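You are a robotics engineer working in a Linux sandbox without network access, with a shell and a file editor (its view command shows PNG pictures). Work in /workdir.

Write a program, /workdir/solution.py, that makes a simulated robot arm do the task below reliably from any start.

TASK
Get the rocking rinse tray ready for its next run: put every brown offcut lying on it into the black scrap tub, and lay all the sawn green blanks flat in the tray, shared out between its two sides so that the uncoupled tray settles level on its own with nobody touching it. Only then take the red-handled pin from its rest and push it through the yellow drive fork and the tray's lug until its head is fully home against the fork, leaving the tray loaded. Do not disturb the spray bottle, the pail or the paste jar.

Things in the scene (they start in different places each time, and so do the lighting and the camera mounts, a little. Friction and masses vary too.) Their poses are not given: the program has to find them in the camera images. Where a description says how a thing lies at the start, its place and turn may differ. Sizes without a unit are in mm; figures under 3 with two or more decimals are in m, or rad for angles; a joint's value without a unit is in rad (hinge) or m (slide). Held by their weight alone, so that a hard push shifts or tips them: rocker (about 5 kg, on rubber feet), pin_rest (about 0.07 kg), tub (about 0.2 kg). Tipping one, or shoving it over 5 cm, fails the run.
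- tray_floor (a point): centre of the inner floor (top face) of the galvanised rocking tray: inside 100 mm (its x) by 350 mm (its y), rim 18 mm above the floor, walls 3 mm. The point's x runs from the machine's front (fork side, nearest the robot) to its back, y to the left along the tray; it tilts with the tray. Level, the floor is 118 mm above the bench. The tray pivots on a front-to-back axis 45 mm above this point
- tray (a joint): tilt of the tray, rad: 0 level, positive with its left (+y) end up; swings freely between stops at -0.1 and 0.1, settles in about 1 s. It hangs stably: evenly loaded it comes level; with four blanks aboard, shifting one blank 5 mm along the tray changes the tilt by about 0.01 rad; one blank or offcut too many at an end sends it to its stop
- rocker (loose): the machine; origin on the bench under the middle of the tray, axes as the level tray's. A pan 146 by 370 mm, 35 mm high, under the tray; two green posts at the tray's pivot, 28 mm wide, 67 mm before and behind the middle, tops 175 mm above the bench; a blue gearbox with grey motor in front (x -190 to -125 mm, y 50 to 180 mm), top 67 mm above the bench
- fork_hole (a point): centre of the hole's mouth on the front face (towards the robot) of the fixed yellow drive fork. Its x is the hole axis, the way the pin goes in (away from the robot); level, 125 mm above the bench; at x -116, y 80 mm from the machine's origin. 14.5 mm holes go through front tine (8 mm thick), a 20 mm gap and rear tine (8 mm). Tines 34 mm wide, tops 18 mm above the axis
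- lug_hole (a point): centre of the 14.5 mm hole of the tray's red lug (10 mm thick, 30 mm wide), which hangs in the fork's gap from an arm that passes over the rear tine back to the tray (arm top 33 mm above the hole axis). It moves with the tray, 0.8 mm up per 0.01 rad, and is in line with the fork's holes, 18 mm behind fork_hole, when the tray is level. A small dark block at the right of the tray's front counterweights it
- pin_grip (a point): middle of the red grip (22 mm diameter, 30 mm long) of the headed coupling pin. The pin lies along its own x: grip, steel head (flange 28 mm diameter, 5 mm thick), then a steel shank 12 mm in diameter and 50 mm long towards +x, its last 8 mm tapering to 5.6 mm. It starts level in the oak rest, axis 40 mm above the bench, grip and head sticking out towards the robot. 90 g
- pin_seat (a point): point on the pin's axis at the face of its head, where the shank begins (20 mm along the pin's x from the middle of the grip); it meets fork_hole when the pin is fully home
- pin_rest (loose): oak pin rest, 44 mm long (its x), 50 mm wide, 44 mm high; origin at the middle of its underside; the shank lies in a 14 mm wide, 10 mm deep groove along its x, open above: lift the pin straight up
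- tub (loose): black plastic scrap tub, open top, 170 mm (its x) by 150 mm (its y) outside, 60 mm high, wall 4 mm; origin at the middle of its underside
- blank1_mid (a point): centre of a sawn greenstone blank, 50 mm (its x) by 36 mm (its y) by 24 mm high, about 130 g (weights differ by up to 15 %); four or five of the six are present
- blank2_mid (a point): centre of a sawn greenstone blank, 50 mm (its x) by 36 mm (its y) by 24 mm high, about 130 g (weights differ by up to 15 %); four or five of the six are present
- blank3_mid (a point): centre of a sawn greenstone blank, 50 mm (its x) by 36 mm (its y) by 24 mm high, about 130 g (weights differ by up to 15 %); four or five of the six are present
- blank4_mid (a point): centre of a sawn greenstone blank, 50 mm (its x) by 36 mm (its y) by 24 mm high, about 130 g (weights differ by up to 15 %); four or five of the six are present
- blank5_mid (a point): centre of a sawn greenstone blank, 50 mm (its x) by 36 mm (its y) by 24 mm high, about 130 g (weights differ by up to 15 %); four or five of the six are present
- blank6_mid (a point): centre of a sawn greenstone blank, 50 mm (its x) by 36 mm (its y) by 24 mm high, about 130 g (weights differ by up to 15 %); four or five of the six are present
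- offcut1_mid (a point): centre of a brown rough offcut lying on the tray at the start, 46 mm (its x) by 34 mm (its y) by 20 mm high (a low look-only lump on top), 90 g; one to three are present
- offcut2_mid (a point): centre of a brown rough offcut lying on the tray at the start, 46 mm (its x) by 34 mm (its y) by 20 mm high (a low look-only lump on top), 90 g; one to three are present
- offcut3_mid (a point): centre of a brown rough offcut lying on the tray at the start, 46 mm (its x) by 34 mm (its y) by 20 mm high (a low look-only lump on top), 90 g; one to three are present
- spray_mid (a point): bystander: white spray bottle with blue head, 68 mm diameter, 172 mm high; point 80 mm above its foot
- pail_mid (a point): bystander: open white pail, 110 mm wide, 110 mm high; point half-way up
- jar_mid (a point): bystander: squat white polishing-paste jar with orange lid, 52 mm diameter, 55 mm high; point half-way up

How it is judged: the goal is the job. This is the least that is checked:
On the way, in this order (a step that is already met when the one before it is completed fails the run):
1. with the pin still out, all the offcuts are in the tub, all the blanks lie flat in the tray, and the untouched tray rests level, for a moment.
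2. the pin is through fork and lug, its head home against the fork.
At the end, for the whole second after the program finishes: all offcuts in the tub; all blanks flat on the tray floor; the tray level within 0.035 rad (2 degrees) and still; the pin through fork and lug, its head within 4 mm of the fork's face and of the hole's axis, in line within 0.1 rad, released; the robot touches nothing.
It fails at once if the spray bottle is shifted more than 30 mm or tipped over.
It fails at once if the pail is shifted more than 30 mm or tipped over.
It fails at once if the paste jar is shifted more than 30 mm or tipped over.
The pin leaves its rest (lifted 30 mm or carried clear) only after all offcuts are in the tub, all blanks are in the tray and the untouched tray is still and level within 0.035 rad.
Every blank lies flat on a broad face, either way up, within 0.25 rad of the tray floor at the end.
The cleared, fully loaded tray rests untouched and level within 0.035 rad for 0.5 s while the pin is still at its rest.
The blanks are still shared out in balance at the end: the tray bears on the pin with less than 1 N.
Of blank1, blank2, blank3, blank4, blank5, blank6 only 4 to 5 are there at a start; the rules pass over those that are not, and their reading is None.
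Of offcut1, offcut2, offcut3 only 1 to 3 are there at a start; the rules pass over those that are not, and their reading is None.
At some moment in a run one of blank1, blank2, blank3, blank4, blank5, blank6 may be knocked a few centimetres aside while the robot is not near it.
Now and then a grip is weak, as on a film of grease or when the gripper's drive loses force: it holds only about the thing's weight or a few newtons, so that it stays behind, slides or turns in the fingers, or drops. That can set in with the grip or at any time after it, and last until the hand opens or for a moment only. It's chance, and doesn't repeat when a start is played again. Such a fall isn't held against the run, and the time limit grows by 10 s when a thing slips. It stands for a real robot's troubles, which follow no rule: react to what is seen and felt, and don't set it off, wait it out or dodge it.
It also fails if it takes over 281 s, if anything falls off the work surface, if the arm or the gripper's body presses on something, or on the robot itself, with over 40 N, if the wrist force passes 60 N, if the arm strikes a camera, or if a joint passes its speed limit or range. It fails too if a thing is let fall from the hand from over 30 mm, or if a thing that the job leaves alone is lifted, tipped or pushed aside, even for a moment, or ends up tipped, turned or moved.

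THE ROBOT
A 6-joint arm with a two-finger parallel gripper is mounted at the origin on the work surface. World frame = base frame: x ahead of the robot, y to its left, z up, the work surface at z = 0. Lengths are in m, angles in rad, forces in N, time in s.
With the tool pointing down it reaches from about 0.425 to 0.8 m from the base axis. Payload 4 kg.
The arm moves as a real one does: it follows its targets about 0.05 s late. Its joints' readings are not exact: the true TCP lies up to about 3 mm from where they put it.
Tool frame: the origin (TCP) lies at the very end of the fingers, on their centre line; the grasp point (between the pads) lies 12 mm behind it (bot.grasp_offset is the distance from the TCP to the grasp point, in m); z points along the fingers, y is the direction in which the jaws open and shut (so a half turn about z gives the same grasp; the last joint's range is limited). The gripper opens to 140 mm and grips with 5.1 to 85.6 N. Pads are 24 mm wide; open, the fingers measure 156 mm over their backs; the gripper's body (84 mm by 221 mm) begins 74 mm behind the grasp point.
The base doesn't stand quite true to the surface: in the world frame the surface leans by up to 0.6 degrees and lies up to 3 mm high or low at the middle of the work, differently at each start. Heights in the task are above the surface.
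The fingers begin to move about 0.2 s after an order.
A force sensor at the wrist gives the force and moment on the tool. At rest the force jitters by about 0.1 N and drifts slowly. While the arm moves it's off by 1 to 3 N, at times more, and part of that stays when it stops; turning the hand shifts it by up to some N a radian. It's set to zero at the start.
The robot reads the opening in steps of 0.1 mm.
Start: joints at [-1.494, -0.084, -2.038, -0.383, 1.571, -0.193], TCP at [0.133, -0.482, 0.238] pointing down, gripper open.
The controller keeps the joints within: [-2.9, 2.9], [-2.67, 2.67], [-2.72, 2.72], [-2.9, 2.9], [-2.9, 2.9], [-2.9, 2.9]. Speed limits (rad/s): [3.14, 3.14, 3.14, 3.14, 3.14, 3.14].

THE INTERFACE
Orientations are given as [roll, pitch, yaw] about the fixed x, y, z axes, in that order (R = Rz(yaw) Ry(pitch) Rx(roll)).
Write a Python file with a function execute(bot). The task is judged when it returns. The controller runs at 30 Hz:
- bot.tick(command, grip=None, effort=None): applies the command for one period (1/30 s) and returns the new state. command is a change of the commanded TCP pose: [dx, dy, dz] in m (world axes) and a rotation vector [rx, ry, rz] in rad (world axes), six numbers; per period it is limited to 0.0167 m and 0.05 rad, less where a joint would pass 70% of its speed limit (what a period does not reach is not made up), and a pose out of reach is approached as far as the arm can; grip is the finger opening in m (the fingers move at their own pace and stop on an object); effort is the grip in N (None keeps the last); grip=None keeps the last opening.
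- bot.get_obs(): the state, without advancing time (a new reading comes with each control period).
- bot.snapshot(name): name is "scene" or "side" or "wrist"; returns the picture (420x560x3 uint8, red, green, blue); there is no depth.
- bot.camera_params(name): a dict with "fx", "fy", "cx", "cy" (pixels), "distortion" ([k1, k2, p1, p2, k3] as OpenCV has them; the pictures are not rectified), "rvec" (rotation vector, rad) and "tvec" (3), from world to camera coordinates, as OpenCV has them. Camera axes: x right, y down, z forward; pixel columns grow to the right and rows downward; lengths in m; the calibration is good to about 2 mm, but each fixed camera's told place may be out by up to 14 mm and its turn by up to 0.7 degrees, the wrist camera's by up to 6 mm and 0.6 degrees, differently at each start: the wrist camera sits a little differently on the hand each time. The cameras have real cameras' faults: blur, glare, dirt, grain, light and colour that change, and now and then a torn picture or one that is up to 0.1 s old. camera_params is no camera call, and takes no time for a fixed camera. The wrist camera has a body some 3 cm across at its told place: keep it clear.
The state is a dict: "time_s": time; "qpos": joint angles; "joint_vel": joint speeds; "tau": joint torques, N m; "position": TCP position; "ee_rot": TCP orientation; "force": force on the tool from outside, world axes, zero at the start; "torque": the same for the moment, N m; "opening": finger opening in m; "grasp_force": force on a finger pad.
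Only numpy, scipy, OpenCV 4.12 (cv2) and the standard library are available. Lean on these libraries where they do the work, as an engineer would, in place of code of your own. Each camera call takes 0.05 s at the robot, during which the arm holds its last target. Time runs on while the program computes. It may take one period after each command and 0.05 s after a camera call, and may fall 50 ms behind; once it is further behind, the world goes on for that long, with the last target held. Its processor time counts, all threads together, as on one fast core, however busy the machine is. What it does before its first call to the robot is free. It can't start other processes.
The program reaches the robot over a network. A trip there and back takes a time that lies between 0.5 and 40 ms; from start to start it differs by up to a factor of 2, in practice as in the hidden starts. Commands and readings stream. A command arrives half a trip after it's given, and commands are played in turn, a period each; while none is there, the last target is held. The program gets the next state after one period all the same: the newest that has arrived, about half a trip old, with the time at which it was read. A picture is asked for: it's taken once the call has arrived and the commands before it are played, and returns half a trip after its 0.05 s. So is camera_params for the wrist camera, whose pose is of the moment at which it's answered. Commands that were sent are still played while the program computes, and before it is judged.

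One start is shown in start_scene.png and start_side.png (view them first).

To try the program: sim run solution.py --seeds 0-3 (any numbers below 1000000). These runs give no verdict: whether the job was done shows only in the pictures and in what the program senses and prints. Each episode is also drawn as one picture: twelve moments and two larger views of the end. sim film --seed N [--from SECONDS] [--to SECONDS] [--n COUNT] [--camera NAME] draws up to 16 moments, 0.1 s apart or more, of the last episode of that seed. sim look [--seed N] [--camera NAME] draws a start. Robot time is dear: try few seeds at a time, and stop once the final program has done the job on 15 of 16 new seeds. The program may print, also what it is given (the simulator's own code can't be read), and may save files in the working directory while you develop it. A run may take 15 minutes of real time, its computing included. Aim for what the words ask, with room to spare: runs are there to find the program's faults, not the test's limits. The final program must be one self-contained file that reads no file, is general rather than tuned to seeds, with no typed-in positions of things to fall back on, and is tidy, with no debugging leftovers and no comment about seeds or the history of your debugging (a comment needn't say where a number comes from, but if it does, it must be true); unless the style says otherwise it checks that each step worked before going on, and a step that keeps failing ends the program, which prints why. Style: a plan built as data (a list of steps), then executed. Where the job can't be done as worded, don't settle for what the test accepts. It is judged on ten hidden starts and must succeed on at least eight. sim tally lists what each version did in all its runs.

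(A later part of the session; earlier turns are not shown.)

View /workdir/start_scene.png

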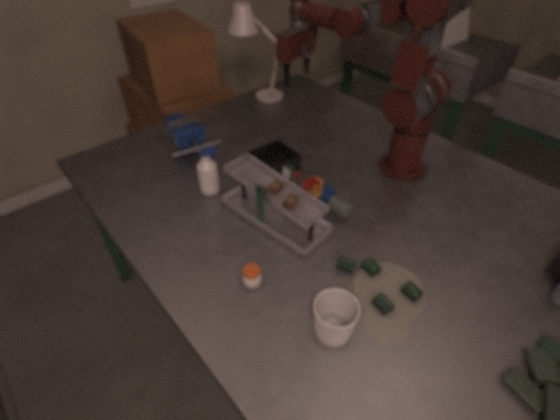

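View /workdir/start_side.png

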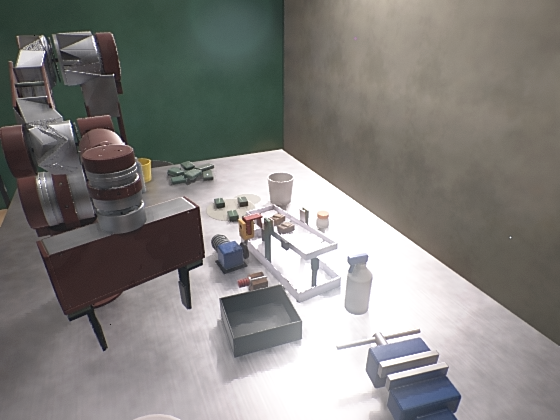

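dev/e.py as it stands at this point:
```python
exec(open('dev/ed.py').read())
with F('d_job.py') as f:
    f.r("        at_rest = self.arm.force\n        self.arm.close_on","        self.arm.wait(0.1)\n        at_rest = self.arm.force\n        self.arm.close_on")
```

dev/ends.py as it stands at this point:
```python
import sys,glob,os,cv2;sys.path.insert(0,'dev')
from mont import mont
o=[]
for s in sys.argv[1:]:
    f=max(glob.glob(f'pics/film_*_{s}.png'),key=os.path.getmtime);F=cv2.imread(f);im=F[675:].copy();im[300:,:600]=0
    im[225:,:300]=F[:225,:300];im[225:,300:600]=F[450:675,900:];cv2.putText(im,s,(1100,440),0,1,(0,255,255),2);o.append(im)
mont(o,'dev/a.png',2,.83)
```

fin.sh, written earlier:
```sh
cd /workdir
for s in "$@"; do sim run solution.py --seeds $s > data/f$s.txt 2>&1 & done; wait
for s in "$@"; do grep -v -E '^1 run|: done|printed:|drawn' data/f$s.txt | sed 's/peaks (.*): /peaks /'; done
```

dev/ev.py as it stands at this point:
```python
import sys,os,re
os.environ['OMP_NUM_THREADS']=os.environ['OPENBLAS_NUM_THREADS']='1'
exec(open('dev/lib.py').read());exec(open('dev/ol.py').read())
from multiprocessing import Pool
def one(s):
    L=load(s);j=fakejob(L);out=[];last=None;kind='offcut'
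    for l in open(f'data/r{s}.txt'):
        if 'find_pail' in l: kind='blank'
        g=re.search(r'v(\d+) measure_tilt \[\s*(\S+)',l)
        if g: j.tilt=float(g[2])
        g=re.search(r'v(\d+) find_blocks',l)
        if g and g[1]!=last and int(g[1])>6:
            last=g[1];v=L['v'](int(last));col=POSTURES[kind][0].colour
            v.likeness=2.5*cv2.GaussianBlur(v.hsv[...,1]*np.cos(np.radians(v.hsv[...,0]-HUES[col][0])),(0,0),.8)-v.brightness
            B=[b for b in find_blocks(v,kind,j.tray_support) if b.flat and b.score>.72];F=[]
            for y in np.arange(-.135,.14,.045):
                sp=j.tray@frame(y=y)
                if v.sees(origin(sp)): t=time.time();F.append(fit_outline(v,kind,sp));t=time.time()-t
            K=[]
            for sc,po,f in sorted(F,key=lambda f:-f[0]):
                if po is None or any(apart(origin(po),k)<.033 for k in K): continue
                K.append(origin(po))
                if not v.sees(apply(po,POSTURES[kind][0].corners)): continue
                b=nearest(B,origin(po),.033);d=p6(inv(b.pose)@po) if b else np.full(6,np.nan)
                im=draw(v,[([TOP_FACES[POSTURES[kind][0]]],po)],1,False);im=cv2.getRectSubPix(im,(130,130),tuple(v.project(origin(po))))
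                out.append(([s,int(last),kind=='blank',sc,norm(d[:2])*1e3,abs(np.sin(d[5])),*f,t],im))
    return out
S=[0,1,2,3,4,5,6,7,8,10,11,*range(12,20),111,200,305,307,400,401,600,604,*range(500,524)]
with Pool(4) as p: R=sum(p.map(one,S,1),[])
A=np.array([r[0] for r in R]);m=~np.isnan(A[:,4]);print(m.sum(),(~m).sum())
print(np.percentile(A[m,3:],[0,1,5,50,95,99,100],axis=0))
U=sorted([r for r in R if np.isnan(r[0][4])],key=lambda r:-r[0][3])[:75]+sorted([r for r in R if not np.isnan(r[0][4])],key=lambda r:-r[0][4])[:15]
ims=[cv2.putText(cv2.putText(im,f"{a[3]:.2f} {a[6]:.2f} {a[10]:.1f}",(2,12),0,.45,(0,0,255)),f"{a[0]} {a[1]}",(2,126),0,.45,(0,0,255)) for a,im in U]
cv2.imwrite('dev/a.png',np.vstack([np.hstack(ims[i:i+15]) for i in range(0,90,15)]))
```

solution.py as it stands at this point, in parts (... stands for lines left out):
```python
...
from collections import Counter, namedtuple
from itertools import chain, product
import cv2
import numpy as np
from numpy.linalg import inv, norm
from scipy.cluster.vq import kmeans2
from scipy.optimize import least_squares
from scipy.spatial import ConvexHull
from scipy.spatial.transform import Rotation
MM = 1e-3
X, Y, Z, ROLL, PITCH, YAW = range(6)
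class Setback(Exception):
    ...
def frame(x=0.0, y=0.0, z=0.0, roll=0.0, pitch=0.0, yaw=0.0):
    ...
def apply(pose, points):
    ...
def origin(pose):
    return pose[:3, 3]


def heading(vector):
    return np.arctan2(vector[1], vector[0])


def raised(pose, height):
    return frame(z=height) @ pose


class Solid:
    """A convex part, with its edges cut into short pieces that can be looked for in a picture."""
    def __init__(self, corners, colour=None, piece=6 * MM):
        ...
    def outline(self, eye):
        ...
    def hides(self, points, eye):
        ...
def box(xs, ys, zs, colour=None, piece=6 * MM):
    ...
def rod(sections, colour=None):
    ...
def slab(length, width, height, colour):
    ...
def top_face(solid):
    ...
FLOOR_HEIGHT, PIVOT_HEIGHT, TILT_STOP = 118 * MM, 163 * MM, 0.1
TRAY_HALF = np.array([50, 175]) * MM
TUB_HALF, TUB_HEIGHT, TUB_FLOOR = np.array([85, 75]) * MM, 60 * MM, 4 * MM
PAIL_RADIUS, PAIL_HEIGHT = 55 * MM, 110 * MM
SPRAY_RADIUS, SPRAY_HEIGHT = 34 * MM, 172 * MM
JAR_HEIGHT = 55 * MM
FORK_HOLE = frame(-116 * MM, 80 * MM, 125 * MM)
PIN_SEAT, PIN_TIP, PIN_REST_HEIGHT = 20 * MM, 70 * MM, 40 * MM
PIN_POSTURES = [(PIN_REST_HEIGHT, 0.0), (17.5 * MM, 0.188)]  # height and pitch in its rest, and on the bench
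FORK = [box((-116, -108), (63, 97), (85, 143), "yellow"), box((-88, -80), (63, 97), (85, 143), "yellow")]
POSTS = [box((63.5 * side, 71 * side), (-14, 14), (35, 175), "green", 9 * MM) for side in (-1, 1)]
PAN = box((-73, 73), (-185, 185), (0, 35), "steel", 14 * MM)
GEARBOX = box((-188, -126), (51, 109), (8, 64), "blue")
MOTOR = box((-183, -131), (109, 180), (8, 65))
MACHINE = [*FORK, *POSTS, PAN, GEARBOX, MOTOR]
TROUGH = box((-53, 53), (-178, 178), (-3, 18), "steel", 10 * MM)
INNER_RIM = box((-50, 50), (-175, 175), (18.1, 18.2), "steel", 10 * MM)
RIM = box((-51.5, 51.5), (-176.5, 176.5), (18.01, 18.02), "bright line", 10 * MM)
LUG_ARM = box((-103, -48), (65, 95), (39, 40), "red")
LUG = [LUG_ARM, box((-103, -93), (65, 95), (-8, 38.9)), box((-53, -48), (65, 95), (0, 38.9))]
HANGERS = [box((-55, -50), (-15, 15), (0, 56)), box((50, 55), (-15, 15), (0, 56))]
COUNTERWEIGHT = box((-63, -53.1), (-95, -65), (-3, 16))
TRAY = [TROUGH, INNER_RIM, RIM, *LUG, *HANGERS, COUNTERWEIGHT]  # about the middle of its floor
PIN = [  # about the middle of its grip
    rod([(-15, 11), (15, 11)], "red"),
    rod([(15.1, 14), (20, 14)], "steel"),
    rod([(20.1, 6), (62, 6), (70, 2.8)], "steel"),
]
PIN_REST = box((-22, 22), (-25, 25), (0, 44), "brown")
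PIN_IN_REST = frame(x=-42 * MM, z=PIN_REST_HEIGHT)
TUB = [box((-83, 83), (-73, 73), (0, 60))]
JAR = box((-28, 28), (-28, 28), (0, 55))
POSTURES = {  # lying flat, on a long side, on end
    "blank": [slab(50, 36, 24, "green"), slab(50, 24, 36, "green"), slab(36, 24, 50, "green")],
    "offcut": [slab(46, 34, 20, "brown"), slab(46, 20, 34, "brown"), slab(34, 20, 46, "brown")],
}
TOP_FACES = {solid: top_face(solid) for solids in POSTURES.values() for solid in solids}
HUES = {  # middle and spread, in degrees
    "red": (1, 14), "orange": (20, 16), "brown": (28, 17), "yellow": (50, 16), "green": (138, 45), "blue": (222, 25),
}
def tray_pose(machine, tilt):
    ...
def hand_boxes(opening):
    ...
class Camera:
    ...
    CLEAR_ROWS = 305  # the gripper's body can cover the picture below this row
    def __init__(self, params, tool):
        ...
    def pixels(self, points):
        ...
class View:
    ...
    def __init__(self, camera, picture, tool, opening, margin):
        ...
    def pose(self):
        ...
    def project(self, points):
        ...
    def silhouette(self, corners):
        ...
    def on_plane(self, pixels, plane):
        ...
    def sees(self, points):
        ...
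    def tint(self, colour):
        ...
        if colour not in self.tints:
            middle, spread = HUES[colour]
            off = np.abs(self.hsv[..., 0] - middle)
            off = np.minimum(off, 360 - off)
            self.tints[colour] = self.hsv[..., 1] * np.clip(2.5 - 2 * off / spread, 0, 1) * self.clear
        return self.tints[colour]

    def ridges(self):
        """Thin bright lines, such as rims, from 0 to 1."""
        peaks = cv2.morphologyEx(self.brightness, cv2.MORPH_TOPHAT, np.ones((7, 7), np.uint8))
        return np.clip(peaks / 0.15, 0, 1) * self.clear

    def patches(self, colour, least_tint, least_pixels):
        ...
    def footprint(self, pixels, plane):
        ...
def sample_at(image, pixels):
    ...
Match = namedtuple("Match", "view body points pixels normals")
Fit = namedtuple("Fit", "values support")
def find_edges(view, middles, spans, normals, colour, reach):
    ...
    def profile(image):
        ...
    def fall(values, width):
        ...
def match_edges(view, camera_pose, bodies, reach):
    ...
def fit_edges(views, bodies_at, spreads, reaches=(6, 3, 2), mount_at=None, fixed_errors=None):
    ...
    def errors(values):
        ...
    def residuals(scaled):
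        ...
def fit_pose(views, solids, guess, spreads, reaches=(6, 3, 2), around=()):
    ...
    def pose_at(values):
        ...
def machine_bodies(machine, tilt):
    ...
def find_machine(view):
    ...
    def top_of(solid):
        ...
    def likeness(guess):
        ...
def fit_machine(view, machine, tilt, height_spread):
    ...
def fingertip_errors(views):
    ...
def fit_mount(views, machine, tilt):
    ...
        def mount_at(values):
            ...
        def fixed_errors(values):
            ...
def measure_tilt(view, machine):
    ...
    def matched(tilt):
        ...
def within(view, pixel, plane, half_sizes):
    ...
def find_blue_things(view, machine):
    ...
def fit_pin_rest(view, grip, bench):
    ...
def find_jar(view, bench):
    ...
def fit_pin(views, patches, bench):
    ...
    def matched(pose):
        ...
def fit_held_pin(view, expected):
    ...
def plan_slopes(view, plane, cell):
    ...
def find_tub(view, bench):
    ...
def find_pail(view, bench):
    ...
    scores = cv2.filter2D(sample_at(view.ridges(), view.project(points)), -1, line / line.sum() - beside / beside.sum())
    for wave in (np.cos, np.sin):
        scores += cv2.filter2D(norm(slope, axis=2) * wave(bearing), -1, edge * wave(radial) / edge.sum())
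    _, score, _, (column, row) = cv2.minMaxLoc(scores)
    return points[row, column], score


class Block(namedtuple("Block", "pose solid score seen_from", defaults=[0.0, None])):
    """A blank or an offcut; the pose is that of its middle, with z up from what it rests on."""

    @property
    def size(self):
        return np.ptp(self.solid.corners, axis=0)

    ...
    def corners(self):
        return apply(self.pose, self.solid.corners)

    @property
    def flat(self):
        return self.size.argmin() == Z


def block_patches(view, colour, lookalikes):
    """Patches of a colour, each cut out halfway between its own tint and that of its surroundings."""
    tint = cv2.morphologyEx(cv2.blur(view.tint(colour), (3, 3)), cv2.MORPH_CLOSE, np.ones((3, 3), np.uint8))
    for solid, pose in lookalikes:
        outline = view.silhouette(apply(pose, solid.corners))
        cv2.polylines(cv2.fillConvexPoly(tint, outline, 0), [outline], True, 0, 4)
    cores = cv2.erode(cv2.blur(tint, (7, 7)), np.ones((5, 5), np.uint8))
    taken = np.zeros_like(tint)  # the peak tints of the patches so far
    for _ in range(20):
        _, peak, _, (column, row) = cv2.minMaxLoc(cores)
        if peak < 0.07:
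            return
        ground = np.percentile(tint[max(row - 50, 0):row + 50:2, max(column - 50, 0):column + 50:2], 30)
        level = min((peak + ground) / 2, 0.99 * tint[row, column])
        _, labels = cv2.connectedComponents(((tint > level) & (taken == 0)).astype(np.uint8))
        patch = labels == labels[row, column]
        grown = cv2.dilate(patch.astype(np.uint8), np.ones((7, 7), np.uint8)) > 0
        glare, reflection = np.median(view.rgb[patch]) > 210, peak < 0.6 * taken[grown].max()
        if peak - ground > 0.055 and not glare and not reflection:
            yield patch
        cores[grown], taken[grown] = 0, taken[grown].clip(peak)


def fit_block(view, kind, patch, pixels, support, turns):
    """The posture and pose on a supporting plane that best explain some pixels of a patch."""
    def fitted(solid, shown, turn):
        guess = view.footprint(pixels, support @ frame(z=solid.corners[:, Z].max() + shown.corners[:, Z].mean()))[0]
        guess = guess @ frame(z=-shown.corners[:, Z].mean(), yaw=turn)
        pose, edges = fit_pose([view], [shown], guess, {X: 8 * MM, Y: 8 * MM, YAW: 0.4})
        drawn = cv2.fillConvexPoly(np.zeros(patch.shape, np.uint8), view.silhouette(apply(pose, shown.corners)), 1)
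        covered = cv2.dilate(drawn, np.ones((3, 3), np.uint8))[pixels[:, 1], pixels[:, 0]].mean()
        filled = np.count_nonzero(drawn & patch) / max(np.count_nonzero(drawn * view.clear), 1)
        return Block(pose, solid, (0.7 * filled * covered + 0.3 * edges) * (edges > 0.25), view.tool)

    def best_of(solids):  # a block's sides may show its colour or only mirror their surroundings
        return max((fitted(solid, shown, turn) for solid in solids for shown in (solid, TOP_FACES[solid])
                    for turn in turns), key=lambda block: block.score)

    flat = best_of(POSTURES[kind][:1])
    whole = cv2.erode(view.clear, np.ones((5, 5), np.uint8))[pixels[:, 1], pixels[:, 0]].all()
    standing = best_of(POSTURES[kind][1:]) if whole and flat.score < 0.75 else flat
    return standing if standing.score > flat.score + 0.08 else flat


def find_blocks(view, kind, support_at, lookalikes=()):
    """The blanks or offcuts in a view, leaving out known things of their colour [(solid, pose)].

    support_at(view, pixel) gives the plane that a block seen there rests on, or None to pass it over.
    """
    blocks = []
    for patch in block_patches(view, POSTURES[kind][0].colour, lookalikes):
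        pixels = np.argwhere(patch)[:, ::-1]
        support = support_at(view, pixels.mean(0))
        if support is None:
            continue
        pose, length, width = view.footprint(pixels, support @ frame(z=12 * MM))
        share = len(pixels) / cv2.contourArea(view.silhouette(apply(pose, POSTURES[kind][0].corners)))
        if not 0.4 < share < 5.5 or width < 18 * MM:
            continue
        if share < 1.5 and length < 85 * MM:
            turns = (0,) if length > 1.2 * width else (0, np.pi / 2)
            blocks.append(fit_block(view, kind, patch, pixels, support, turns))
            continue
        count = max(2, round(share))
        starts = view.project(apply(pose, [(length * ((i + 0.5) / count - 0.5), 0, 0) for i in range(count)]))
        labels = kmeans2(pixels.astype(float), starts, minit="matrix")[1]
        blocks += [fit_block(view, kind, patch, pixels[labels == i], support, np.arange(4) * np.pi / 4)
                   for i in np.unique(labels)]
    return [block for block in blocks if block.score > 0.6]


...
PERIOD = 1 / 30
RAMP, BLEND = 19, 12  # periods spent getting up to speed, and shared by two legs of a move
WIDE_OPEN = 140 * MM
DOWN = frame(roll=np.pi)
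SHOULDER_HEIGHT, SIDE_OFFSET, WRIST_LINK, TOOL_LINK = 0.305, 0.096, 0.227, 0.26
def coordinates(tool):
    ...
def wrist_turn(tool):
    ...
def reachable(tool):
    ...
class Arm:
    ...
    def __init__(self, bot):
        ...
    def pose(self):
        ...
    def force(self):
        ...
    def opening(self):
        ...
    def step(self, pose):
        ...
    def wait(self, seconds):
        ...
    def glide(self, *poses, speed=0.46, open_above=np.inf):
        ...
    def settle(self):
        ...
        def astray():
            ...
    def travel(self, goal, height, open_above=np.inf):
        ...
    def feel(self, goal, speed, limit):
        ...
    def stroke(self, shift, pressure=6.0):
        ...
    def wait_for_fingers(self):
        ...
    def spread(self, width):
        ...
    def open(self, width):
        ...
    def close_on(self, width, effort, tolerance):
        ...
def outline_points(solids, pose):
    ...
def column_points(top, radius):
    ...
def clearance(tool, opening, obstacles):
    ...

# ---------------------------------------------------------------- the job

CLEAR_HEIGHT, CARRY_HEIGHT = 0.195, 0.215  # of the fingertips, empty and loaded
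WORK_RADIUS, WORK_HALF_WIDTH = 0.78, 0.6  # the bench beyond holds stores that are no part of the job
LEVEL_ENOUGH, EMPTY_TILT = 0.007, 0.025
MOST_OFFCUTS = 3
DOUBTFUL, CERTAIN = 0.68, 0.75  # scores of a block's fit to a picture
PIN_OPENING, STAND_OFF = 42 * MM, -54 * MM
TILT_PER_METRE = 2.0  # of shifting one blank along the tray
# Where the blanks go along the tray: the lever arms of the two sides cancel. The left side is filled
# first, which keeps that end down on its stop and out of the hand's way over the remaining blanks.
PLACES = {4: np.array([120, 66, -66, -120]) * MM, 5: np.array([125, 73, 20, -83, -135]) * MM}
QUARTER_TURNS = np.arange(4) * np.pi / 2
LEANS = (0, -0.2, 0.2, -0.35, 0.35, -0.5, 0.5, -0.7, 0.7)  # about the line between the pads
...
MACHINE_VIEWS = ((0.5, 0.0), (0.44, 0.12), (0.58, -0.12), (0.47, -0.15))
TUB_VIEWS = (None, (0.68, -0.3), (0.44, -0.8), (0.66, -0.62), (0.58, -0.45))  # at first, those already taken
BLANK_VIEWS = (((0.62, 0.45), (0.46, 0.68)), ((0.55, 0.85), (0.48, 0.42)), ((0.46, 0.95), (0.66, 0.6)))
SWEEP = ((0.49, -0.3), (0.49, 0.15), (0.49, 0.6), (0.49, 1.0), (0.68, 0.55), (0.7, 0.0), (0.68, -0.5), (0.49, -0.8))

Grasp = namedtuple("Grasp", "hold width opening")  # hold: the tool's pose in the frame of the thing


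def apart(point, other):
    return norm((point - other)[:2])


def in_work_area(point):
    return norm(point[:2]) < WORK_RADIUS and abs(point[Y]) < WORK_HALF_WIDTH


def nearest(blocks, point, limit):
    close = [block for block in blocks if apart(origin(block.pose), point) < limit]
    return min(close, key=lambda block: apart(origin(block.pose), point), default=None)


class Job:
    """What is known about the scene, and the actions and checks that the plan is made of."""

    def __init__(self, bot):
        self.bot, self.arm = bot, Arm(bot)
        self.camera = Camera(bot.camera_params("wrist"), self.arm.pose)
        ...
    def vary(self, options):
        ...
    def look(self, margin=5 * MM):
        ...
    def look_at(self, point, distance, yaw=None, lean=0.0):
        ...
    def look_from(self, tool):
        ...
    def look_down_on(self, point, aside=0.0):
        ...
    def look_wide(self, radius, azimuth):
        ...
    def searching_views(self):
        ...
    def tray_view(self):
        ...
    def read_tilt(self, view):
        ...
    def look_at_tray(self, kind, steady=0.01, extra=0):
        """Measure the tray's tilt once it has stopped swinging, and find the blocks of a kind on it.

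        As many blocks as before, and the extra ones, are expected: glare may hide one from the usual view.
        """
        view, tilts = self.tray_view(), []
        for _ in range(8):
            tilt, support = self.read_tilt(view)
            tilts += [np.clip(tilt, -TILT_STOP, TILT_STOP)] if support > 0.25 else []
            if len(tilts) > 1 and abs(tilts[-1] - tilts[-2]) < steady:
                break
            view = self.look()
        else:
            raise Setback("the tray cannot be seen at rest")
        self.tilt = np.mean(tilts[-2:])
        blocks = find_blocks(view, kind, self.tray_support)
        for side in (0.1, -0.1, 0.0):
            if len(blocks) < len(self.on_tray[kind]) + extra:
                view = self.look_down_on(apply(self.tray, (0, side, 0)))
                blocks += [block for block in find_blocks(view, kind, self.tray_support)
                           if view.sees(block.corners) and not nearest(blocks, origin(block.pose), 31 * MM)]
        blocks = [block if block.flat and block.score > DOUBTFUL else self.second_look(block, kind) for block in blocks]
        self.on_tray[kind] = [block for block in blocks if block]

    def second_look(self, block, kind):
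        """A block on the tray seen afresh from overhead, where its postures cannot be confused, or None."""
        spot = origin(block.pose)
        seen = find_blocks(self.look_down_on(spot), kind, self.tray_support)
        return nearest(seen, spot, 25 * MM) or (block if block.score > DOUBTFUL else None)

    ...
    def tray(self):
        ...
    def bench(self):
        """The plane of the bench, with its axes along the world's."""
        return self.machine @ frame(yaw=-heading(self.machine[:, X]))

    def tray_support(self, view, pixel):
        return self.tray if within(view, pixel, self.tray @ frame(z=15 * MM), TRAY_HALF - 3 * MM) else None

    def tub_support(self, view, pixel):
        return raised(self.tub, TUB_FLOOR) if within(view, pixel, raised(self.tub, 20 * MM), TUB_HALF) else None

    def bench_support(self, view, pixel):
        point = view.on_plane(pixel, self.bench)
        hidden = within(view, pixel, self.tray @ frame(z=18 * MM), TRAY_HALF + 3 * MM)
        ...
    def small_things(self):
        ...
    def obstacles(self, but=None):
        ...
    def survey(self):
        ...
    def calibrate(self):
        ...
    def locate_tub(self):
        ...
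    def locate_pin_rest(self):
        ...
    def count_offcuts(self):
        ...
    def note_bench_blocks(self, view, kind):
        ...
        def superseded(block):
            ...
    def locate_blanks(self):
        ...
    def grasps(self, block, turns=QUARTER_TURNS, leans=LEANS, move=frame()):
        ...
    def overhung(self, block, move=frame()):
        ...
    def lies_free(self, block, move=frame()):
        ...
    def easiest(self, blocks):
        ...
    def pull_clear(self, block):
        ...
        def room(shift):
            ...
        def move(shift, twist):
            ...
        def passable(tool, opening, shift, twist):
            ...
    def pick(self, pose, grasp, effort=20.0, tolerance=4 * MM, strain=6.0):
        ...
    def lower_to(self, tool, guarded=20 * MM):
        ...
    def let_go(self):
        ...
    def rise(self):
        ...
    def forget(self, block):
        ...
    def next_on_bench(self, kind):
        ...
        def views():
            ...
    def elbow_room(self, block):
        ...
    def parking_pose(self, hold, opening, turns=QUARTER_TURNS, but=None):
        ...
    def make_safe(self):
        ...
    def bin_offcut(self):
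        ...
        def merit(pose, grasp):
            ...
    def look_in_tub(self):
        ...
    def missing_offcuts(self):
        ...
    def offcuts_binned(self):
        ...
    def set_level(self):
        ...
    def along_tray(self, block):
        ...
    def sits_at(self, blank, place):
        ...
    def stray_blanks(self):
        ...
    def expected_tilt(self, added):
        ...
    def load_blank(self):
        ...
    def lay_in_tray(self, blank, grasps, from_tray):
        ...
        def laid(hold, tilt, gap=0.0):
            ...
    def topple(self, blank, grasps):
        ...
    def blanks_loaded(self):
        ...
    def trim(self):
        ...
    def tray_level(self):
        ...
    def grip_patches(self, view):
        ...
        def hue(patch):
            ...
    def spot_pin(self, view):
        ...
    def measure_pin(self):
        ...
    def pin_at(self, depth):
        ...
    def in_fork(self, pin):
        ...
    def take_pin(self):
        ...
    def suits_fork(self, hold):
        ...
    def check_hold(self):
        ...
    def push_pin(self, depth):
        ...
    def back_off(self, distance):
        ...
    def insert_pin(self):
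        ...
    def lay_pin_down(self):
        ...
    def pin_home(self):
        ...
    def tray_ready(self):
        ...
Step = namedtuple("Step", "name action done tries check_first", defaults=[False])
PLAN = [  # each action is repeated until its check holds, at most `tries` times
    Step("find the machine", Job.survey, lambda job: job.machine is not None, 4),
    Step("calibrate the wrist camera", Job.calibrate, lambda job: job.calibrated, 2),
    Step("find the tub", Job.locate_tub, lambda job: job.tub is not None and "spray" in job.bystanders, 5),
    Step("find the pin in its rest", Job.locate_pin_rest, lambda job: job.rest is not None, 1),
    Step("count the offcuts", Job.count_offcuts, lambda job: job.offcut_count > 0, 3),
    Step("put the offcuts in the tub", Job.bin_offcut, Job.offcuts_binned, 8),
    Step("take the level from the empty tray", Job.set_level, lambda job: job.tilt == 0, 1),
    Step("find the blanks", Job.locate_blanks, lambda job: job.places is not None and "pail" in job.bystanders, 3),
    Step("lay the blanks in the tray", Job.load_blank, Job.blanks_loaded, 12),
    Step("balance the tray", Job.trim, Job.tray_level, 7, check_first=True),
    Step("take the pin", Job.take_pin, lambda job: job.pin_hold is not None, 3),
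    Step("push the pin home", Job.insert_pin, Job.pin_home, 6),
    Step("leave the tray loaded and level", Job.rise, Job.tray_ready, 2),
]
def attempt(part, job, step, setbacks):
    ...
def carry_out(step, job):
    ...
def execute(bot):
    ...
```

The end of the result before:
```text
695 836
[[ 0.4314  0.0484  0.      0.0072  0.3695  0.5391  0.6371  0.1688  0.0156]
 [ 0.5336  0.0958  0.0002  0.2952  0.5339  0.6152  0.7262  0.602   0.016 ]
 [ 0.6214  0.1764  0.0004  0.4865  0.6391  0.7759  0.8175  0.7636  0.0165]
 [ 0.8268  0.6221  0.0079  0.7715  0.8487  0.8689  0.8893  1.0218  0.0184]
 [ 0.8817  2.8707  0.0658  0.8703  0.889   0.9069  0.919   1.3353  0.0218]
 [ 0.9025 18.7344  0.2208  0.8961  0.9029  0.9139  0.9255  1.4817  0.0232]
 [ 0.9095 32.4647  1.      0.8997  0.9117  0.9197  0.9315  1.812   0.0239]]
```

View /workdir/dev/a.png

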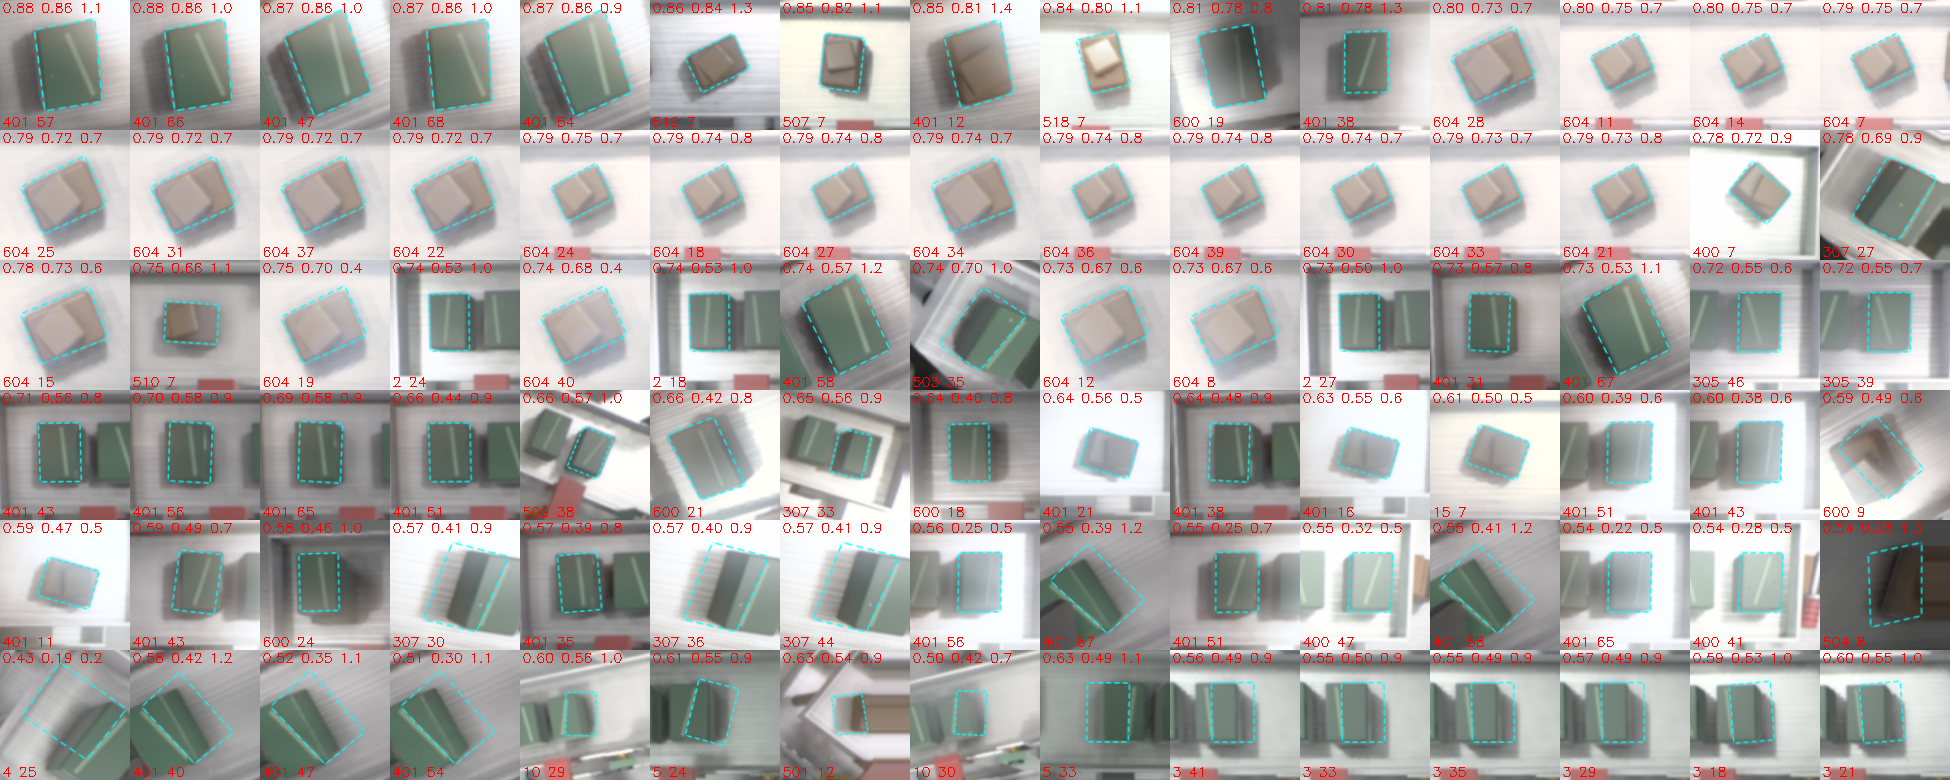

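```bash
cd /workdir && cat > dev/e.py <<'E'
exec(open('dev/ed.py').read())
with F('b_vision.py') as f:
    f.r('''    def ridges(self):''','''    def likeness(self, colour):
        """High where the picture is dark or leans towards the colour, with thin pale streaks filled in."""
        lean = self.hsv[..., 1] * np.cos(np.radians(self.hsv[..., 0] - HUES[colour][0]))
        likeness = 2.5 * cv2.GaussianBlur(lean, (0, 0), 0.8) - self.brightness
        return cv2.morphologyEx(likeness, cv2.MORPH_CLOSE, np.ones((7, 7), np.uint8))

    def ridges(self):''')
    f.r('''        return self.size.argmin() == Z
''','''        return self.size.argmin() == Z

    def overlaps(self, other):
        plans = [cv2.convexHull((block.corners[:, :2] / MM).astype(np.float32)) for block in (self, other)]
        return cv2.intersectConvexConvex(*plans)[0] > 0.2 * cv2.contourArea(plans[0])
''')
    i=f.s.index('def find_blocks')
    f.s=f.s[:i]+'''def fit_outline(view, likeness, solid, spot):
    """The flat block near a spot on its support whose outline fits best, for when gloss hides its colour."""
    length, width, height = (np.ptp(solid.corners, axis=0) / MM).round().astype(int)
    half, reach = 65, 28  # of the map and of the search, in cells of 1 mm
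    cells = np.array([[MM, 0, -half * MM], [0, MM, -half * MM], [0, 0, height * MM], [0, 0, 1]])
    searched = slice(half - reach, half + reach + 1)
    projection, best = view.camera.matrix @ inv(view.pose)[:3], Block(spot, solid)
    for yaw in np.arange(0, np.pi, np.pi / 48):
        turned = spot @ frame(yaw=yaw)
        plan = cv2.warpPerspective(likeness, projection @ turned @ cells, (2 * half + 1,) * 2,
                                   flags=cv2.INTER_LINEAR | cv2.WARP_INVERSE_MAP, borderMode=cv2.BORDER_REPLICATE)
        across, along = np.gradient(plan)
        weight = 1 / (np.hypot(along, across) + 0.03)
        edges = cv2.blur(along * weight, (1, width - 5)), cv2.blur(across * weight, (length - 5, 1))
        eye, sides = origin(inv(turned) @ view.pose), []
        for axis, sign in product((X, Y), (1, -1)):  # a side that faces the camera may show its top or its foot
            top = (length, width)[axis] // 2
            foot = top + max(round(sign * height * eye[axis] / eye[Z]), 0)
            sides.append(np.max([sign * np.roll(edges[axis], -sign * out, 1 - axis)[searched, searched] * -1
                                 for out in (top, foot)], axis=0))
        _, score, _, cell = cv2.minMaxLoc(0.75 * np.mean(sides, axis=0) + 0.25 * np.min(sides, axis=0))
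        if score > best.score:
            best = Block(turned @ frame(*(np.array(cell) - reach) * MM, height * MM / 2), solid, score, view.tool)
    return best


def fit_patch(view, kind, patch, support):
    """The block that a patch of colour shows, or the several that it does."""
    pixels = np.argwhere(patch)[:, ::-1]
    pose, length, width = view.footprint(pixels, support @ frame(z=12 * MM))
    share = len(pixels) / cv2.contourArea(view.silhouette(apply(pose, POSTURES[kind][0].corners)))
    if not 0.25 < share < 5.5 or width < 14 * MM:
        return []
    if share < 1.5 and length < 85 * MM:
        return [fit_block(view, kind, patch, pixels, support, (0,) if length > 1.2 * width else (0, np.pi / 2))]
    count = max(2, round(share))
    starts = view.project(apply(pose, [(length * ((i + 0.5) / count - 0.5), 0, 0) for i in range(count)]))
    labels = kmeans2(pixels.astype(float), starts, minit="matrix")[1]
    return [fit_block(view, kind, patch, pixels[labels == i], support, np.arange(4) * np.pi / 4)
            for i in np.unique(labels)]


def find_blocks(view, kind, support_at, lookalikes=(), spots=()):
    """The blanks or offcuts in a view, leaving out known things of their colour [(solid, pose)].

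    support_at(view, pixel) gives the plane that a block seen there rests on, or None to pass it over.
    Outlines are looked for wherever colour is not conclusive, and about the spots given.
    """
    coloured, spots, solid = [], list(spots), POSTURES[kind][0]
    for patch in block_patches(view, solid.colour, lookalikes):
        support = support_at(view, np.argwhere(patch).mean(0)[::-1])
        for block in [] if support is None else fit_patch(view, kind, patch, support):
            coloured.append(block)
            spots.append(support @ frame(*origin(inv(support) @ block.pose)[:2]))
    plain = [block for block in coloured if block.score > (CERTAIN if block.flat else 0.85)]
    likeness = view.likeness(solid.colour)
    outlined = [fit_outline(view, likeness, solid, spot) for spot in spots
                if view.sees(origin(spot)) and not nearest(plain, origin(spot), 15 * MM)]
    outlined = [block._replace(score=max(block.score, 0.7)) for block in sorted(outlined, key=lambda b: -b.score)
                if block.score > 0.58 and view.sees(apply(block.pose, solid.corners * (1.7, 1.9, 1)))]
    blocks = []
    for block in plain + outlined + coloured:
        if block.score > 0.6 and not any(map(block.overlaps, blocks)):
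            blocks.append(block)
    return blocks


'''
    f.r("sign * np.roll(edges[axis], -sign * out, 1 - axis)[searched, searched] * -1","-sign * np.roll(edges[axis], -sign * out, 1 - axis)[searched, searched]")
    f.r('''def block_patches''','''def nearest(blocks, point, limit):
    close = [block for block in blocks if apart(origin(block.pose), point) < limit]
    return min(close, key=lambda block: apart(origin(block.pose), point), default=None)


def block_patches''')
    f.r('''class Block(''','''DOUBTFUL, CERTAIN = 0.68, 0.75  # scores of a block's fit to a picture


class Block(''')
with F('a_model.py') as f:
    f.r('''def raised(''','''def apart(point, other):
    return norm((point - other)[:2])


def raised(''')
with F('d_job.py') as f:
    f.r("DOUBTFUL, CERTAIN = 0.68, 0.75  # scores of a block's fit to a picture\n","")
    f.between("def apart(","def in_work_area","")
    f.between("def nearest(","class Job","")
    f.s=f.s.replace("find_blocks(view, kind, self.tray_support)","self.tray_blocks(view, kind)")
    f.r("find_blocks(self.look_down_on(spot), kind, self.tray_support)","self.tray_blocks(self.look_down_on(spot), kind)")
    f.r("not nearest(blocks, origin(block.pose), 31 * MM)]","not any(map(block.overlaps, blocks))]")
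    f.r('''    def tub_support''','''    def tray_blocks(self, view, kind):
        spots = [self.tray @ frame(y=y) for y in np.linspace(-135 * MM, 135 * MM, 7)]
        return find_blocks(view, kind, self.tray_support, spots=spots)

    def tub_support''')
E
cp solution.py dev/prev.py; python3 dev/e.py; cat > dev/ev.py <<'E'
import sys,os,re
os.environ['OMP_NUM_THREADS']=os.environ['OPENBLAS_NUM_THREADS']='1'
exec(open('dev/lib.py').read());O={};exec(open('dev/prev.py').read(),O)
from multiprocessing import Pool
def one(s):
    L=load(s);j=fakejob(L);out=[];last=None;kind='offcut';n=0;T=[]
    for l in open(f'data/r{s}.txt'):
        if 'find_pail' in l or 'h24' in l: kind='blank'
        g=re.search(r'v(\d+) measure_tilt \[\s*(\S+)',l)
        if g: j.tilt=float(g[2])
        g=re.search(r'v(\d+) find_blocks',l)
        if g and g[1]!=last and int(g[1])>6:
            last=g[1];v=L['v'](int(last));lk=[(so,j.machine) for so in (*FORK,*POSTS,MOTOR)]
            sup=j.bench_support if kind=='blank' else j.tub_support
            P=[(find_blocks(v,kind,sup,lk),O['find_blocks'](v,kind,sup,lk))] if abs(apply(inv(j.machine),origin(v.tool))[1])>.16 else None
            if not P:t=time.time();x=j.tray_blocks(v,kind);T.append(time.time()-t);P=[(x,O['find_blocks'](v,kind,j.tray_support))]
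            for new,old in P:
                n+=len(new)
                for tag,A,B in (('+',new,old),('-',old,new)):
                    for b in A:
                        o=nearest(B,origin(b.pose),.004 if tag=='+' else .025)
                        if v.sees(b.corners) and (not o or (tag=='+' and (not o.flat or not b.flat))):
                            im=draw(v,[([top_face(b.solid)],b.pose)],1,False);im=cv2.getRectSubPix(im,(110,110),tuple(v.project(origin(b.pose))))
                            out.append(cv2.putText(cv2.putText(im,f"{tag}{b.score:.2f} h{b.size[2]*1e3:.0f}",(2,12),0,.45,(0,0,255)),f"{s} {last}",(2,106),0,.45,(0,0,255)))
    return out,n,max(T,default=0)
S=[0,1,2,3,4,5,6,7,8,10,11,*range(12,20),111,200,305,307,400,401,600,604,*range(500,524)]
with Pool(4) as p: R=p.map(one,S,1)
ims=sum([r[0] for r in R],[]);print(len(ims),sum(r[1] for r in R),max(r[2] for r in R));ims+=[ims[0]*0]*(-len(ims)%17)
cv2.imwrite('dev/a.png',np.vstack([np.hstack(ims[i:i+17]) for i in range(0,len(ims),17)]))
E
python3 dev/ev.py
```

View /workdir/dev/a.png

```text
51 1245 0.6882040500640869
```

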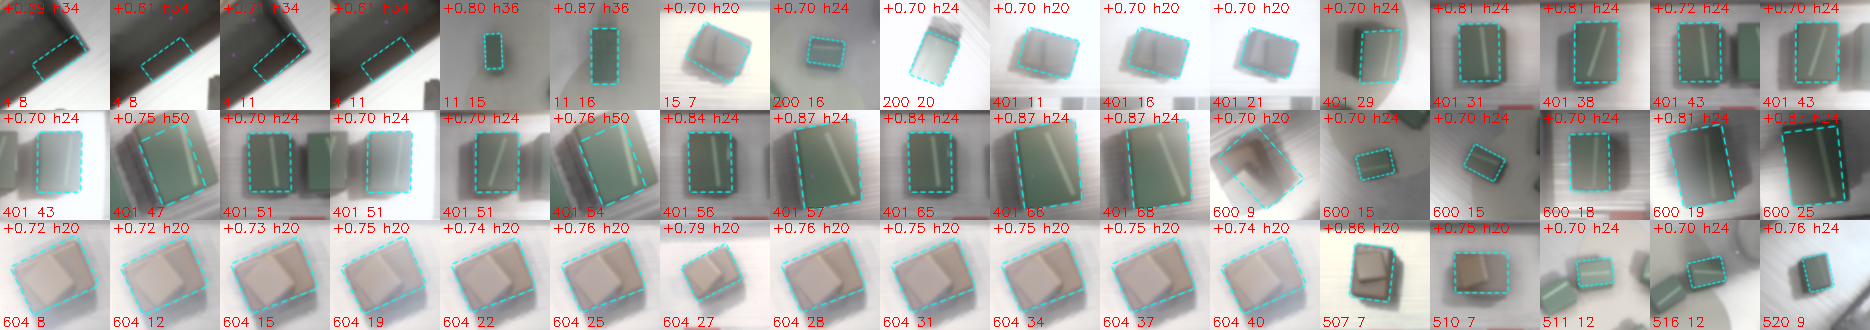

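```bash
cd /workdir && sed -i 's/whole and flat.score < 0.75/whole and flat.score < CERTAIN/' src/b_vision.py; cat src/*.py > solution.py; awk 'length>120' solution.py; md5sum solution.py; bash dev/fin.sh 600 604 700 701; python3 dev/ends.py 600 604 700 701; cp dev/a.png dev/b.png; bash dev/fin.sh 702 703 704 705; python3 dev/ends.py 702 703 704 705
```

View /workdir/dev/b.png

View /workdir/dev/a.png

```text
4dcc06333a015d9647faf66d8eca49ba  solution.py
seed 600: ran (202.39 s, 12.72 s of it while the program computed)
  peaks {'wrist_N': 10.12, 'joint_speed': 0.61}
     89.4 s  lay the blanks in the tray: the fingers met something on the way down
     97.4 s  lay the blanks in the tray: the fingers met something on the way down
    105.4 s  lay the blanks in the tray: the fingers met something on the way down
    113.8 s  lay the blanks in the tray: the fingers met something on the way down
    122.1 s  lay the blanks in the tray: the fingers met something on the way down
    175.4 s  push the pin home: the pin turned in the fingers
    Ready: 1 offcut(s) in the tub, 4 blanks in the tray, tilt -0.006 rad, pin 2.1 mm from home.
seed 604: ran (165.47 s, 7.39 s of it while the program computed)
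  peaks {'wrist_N': 16.66, 'joint_speed': 0.52}
    Ready: 3 offcut(s) in the tub, 5 blanks in the tray, tilt -0.002 rad, pin 2.4 mm from home.
seed 700: ran (191.62 s, 15.31 s of it while the program computed)
  peaks {'wrist_N': 8.97, 'joint_speed': 0.63}
     19.1 s  put the offcuts in the tub: it slipped out of the fingers
     87.9 s  lay the blanks in the tray: it slipped out of the fingers
    147.2 s  lay the blanks in the tray: it cannot be dragged
    155.9 s  lay the blanks in the tray: there is no room for the fingers
    162.4 s  lay the blanks in the tray: there is no room for the fingers
    168.9 s  lay the blanks in the tray: there is no room for the fingers
    175.5 s  lay the blanks in the tray: there is no room for the fingers
    182.1 s  lay the blanks in the tray: there is no room for the fingers
    187.1 s  lay the blanks in the tray: there is no room for the fingers
    Stopped: could not lay the blanks in the tray: there is no room for the fingers.
seed 701: ran (161.83 s, 7.56 s of it while the program computed)
  peaks {'wrist_N': 10.78, 'joint_speed': 0.65}
     33.7 s  put the offcuts in the tub: it slipped out of the fingers
    Ready: 3 offcut(s) in the tub, 4 blanks in the tray, tilt -0.005 rad, pin 0.5 mm from home.
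seed 702: ran (174.62 s, 7.79 s of it while the program computed)
  peaks {'wrist_N': 9.87, 'joint_speed': 0.57}
     58.5 s  lay the blanks in the tray: it slipped out of the fingers
     99.9 s  lay the blanks in the tray: the blank is no longer where it was seen
    Ready: 2 offcut(s) in the tub, 4 blanks in the tray, tilt -0.003 rad, pin 0.3 mm from home.
seed 703: ran (147.36 s, 6.28 s of it while the program computed)
  peaks {'wrist_N': 13.85, 'joint_speed': 0.59}
    Ready: 2 offcut(s) in the tub, 4 blanks in the tray, tilt -0.004 rad, pin 1.0 mm from home.
seed 704: ran (131.0 s, 5.97 s of it while the program computed)
  peaks {'wrist_N': 10.68, 'joint_speed': 0.53}
    Ready: 1 offcut(s) in the tub, 4 blanks in the tray, tilt -0.008 rad, pin 1.5 mm from home.
seed 705: ran (140.21 s, 6.08 s of it while the program computed)
  peaks {'wrist_N': 11.64, 'joint_speed': 0.58}
    Ready: 1 offcut(s) in the tub, 5 blanks in the tray, tilt +0.001 rad, pin 1.1 mm from home.
```

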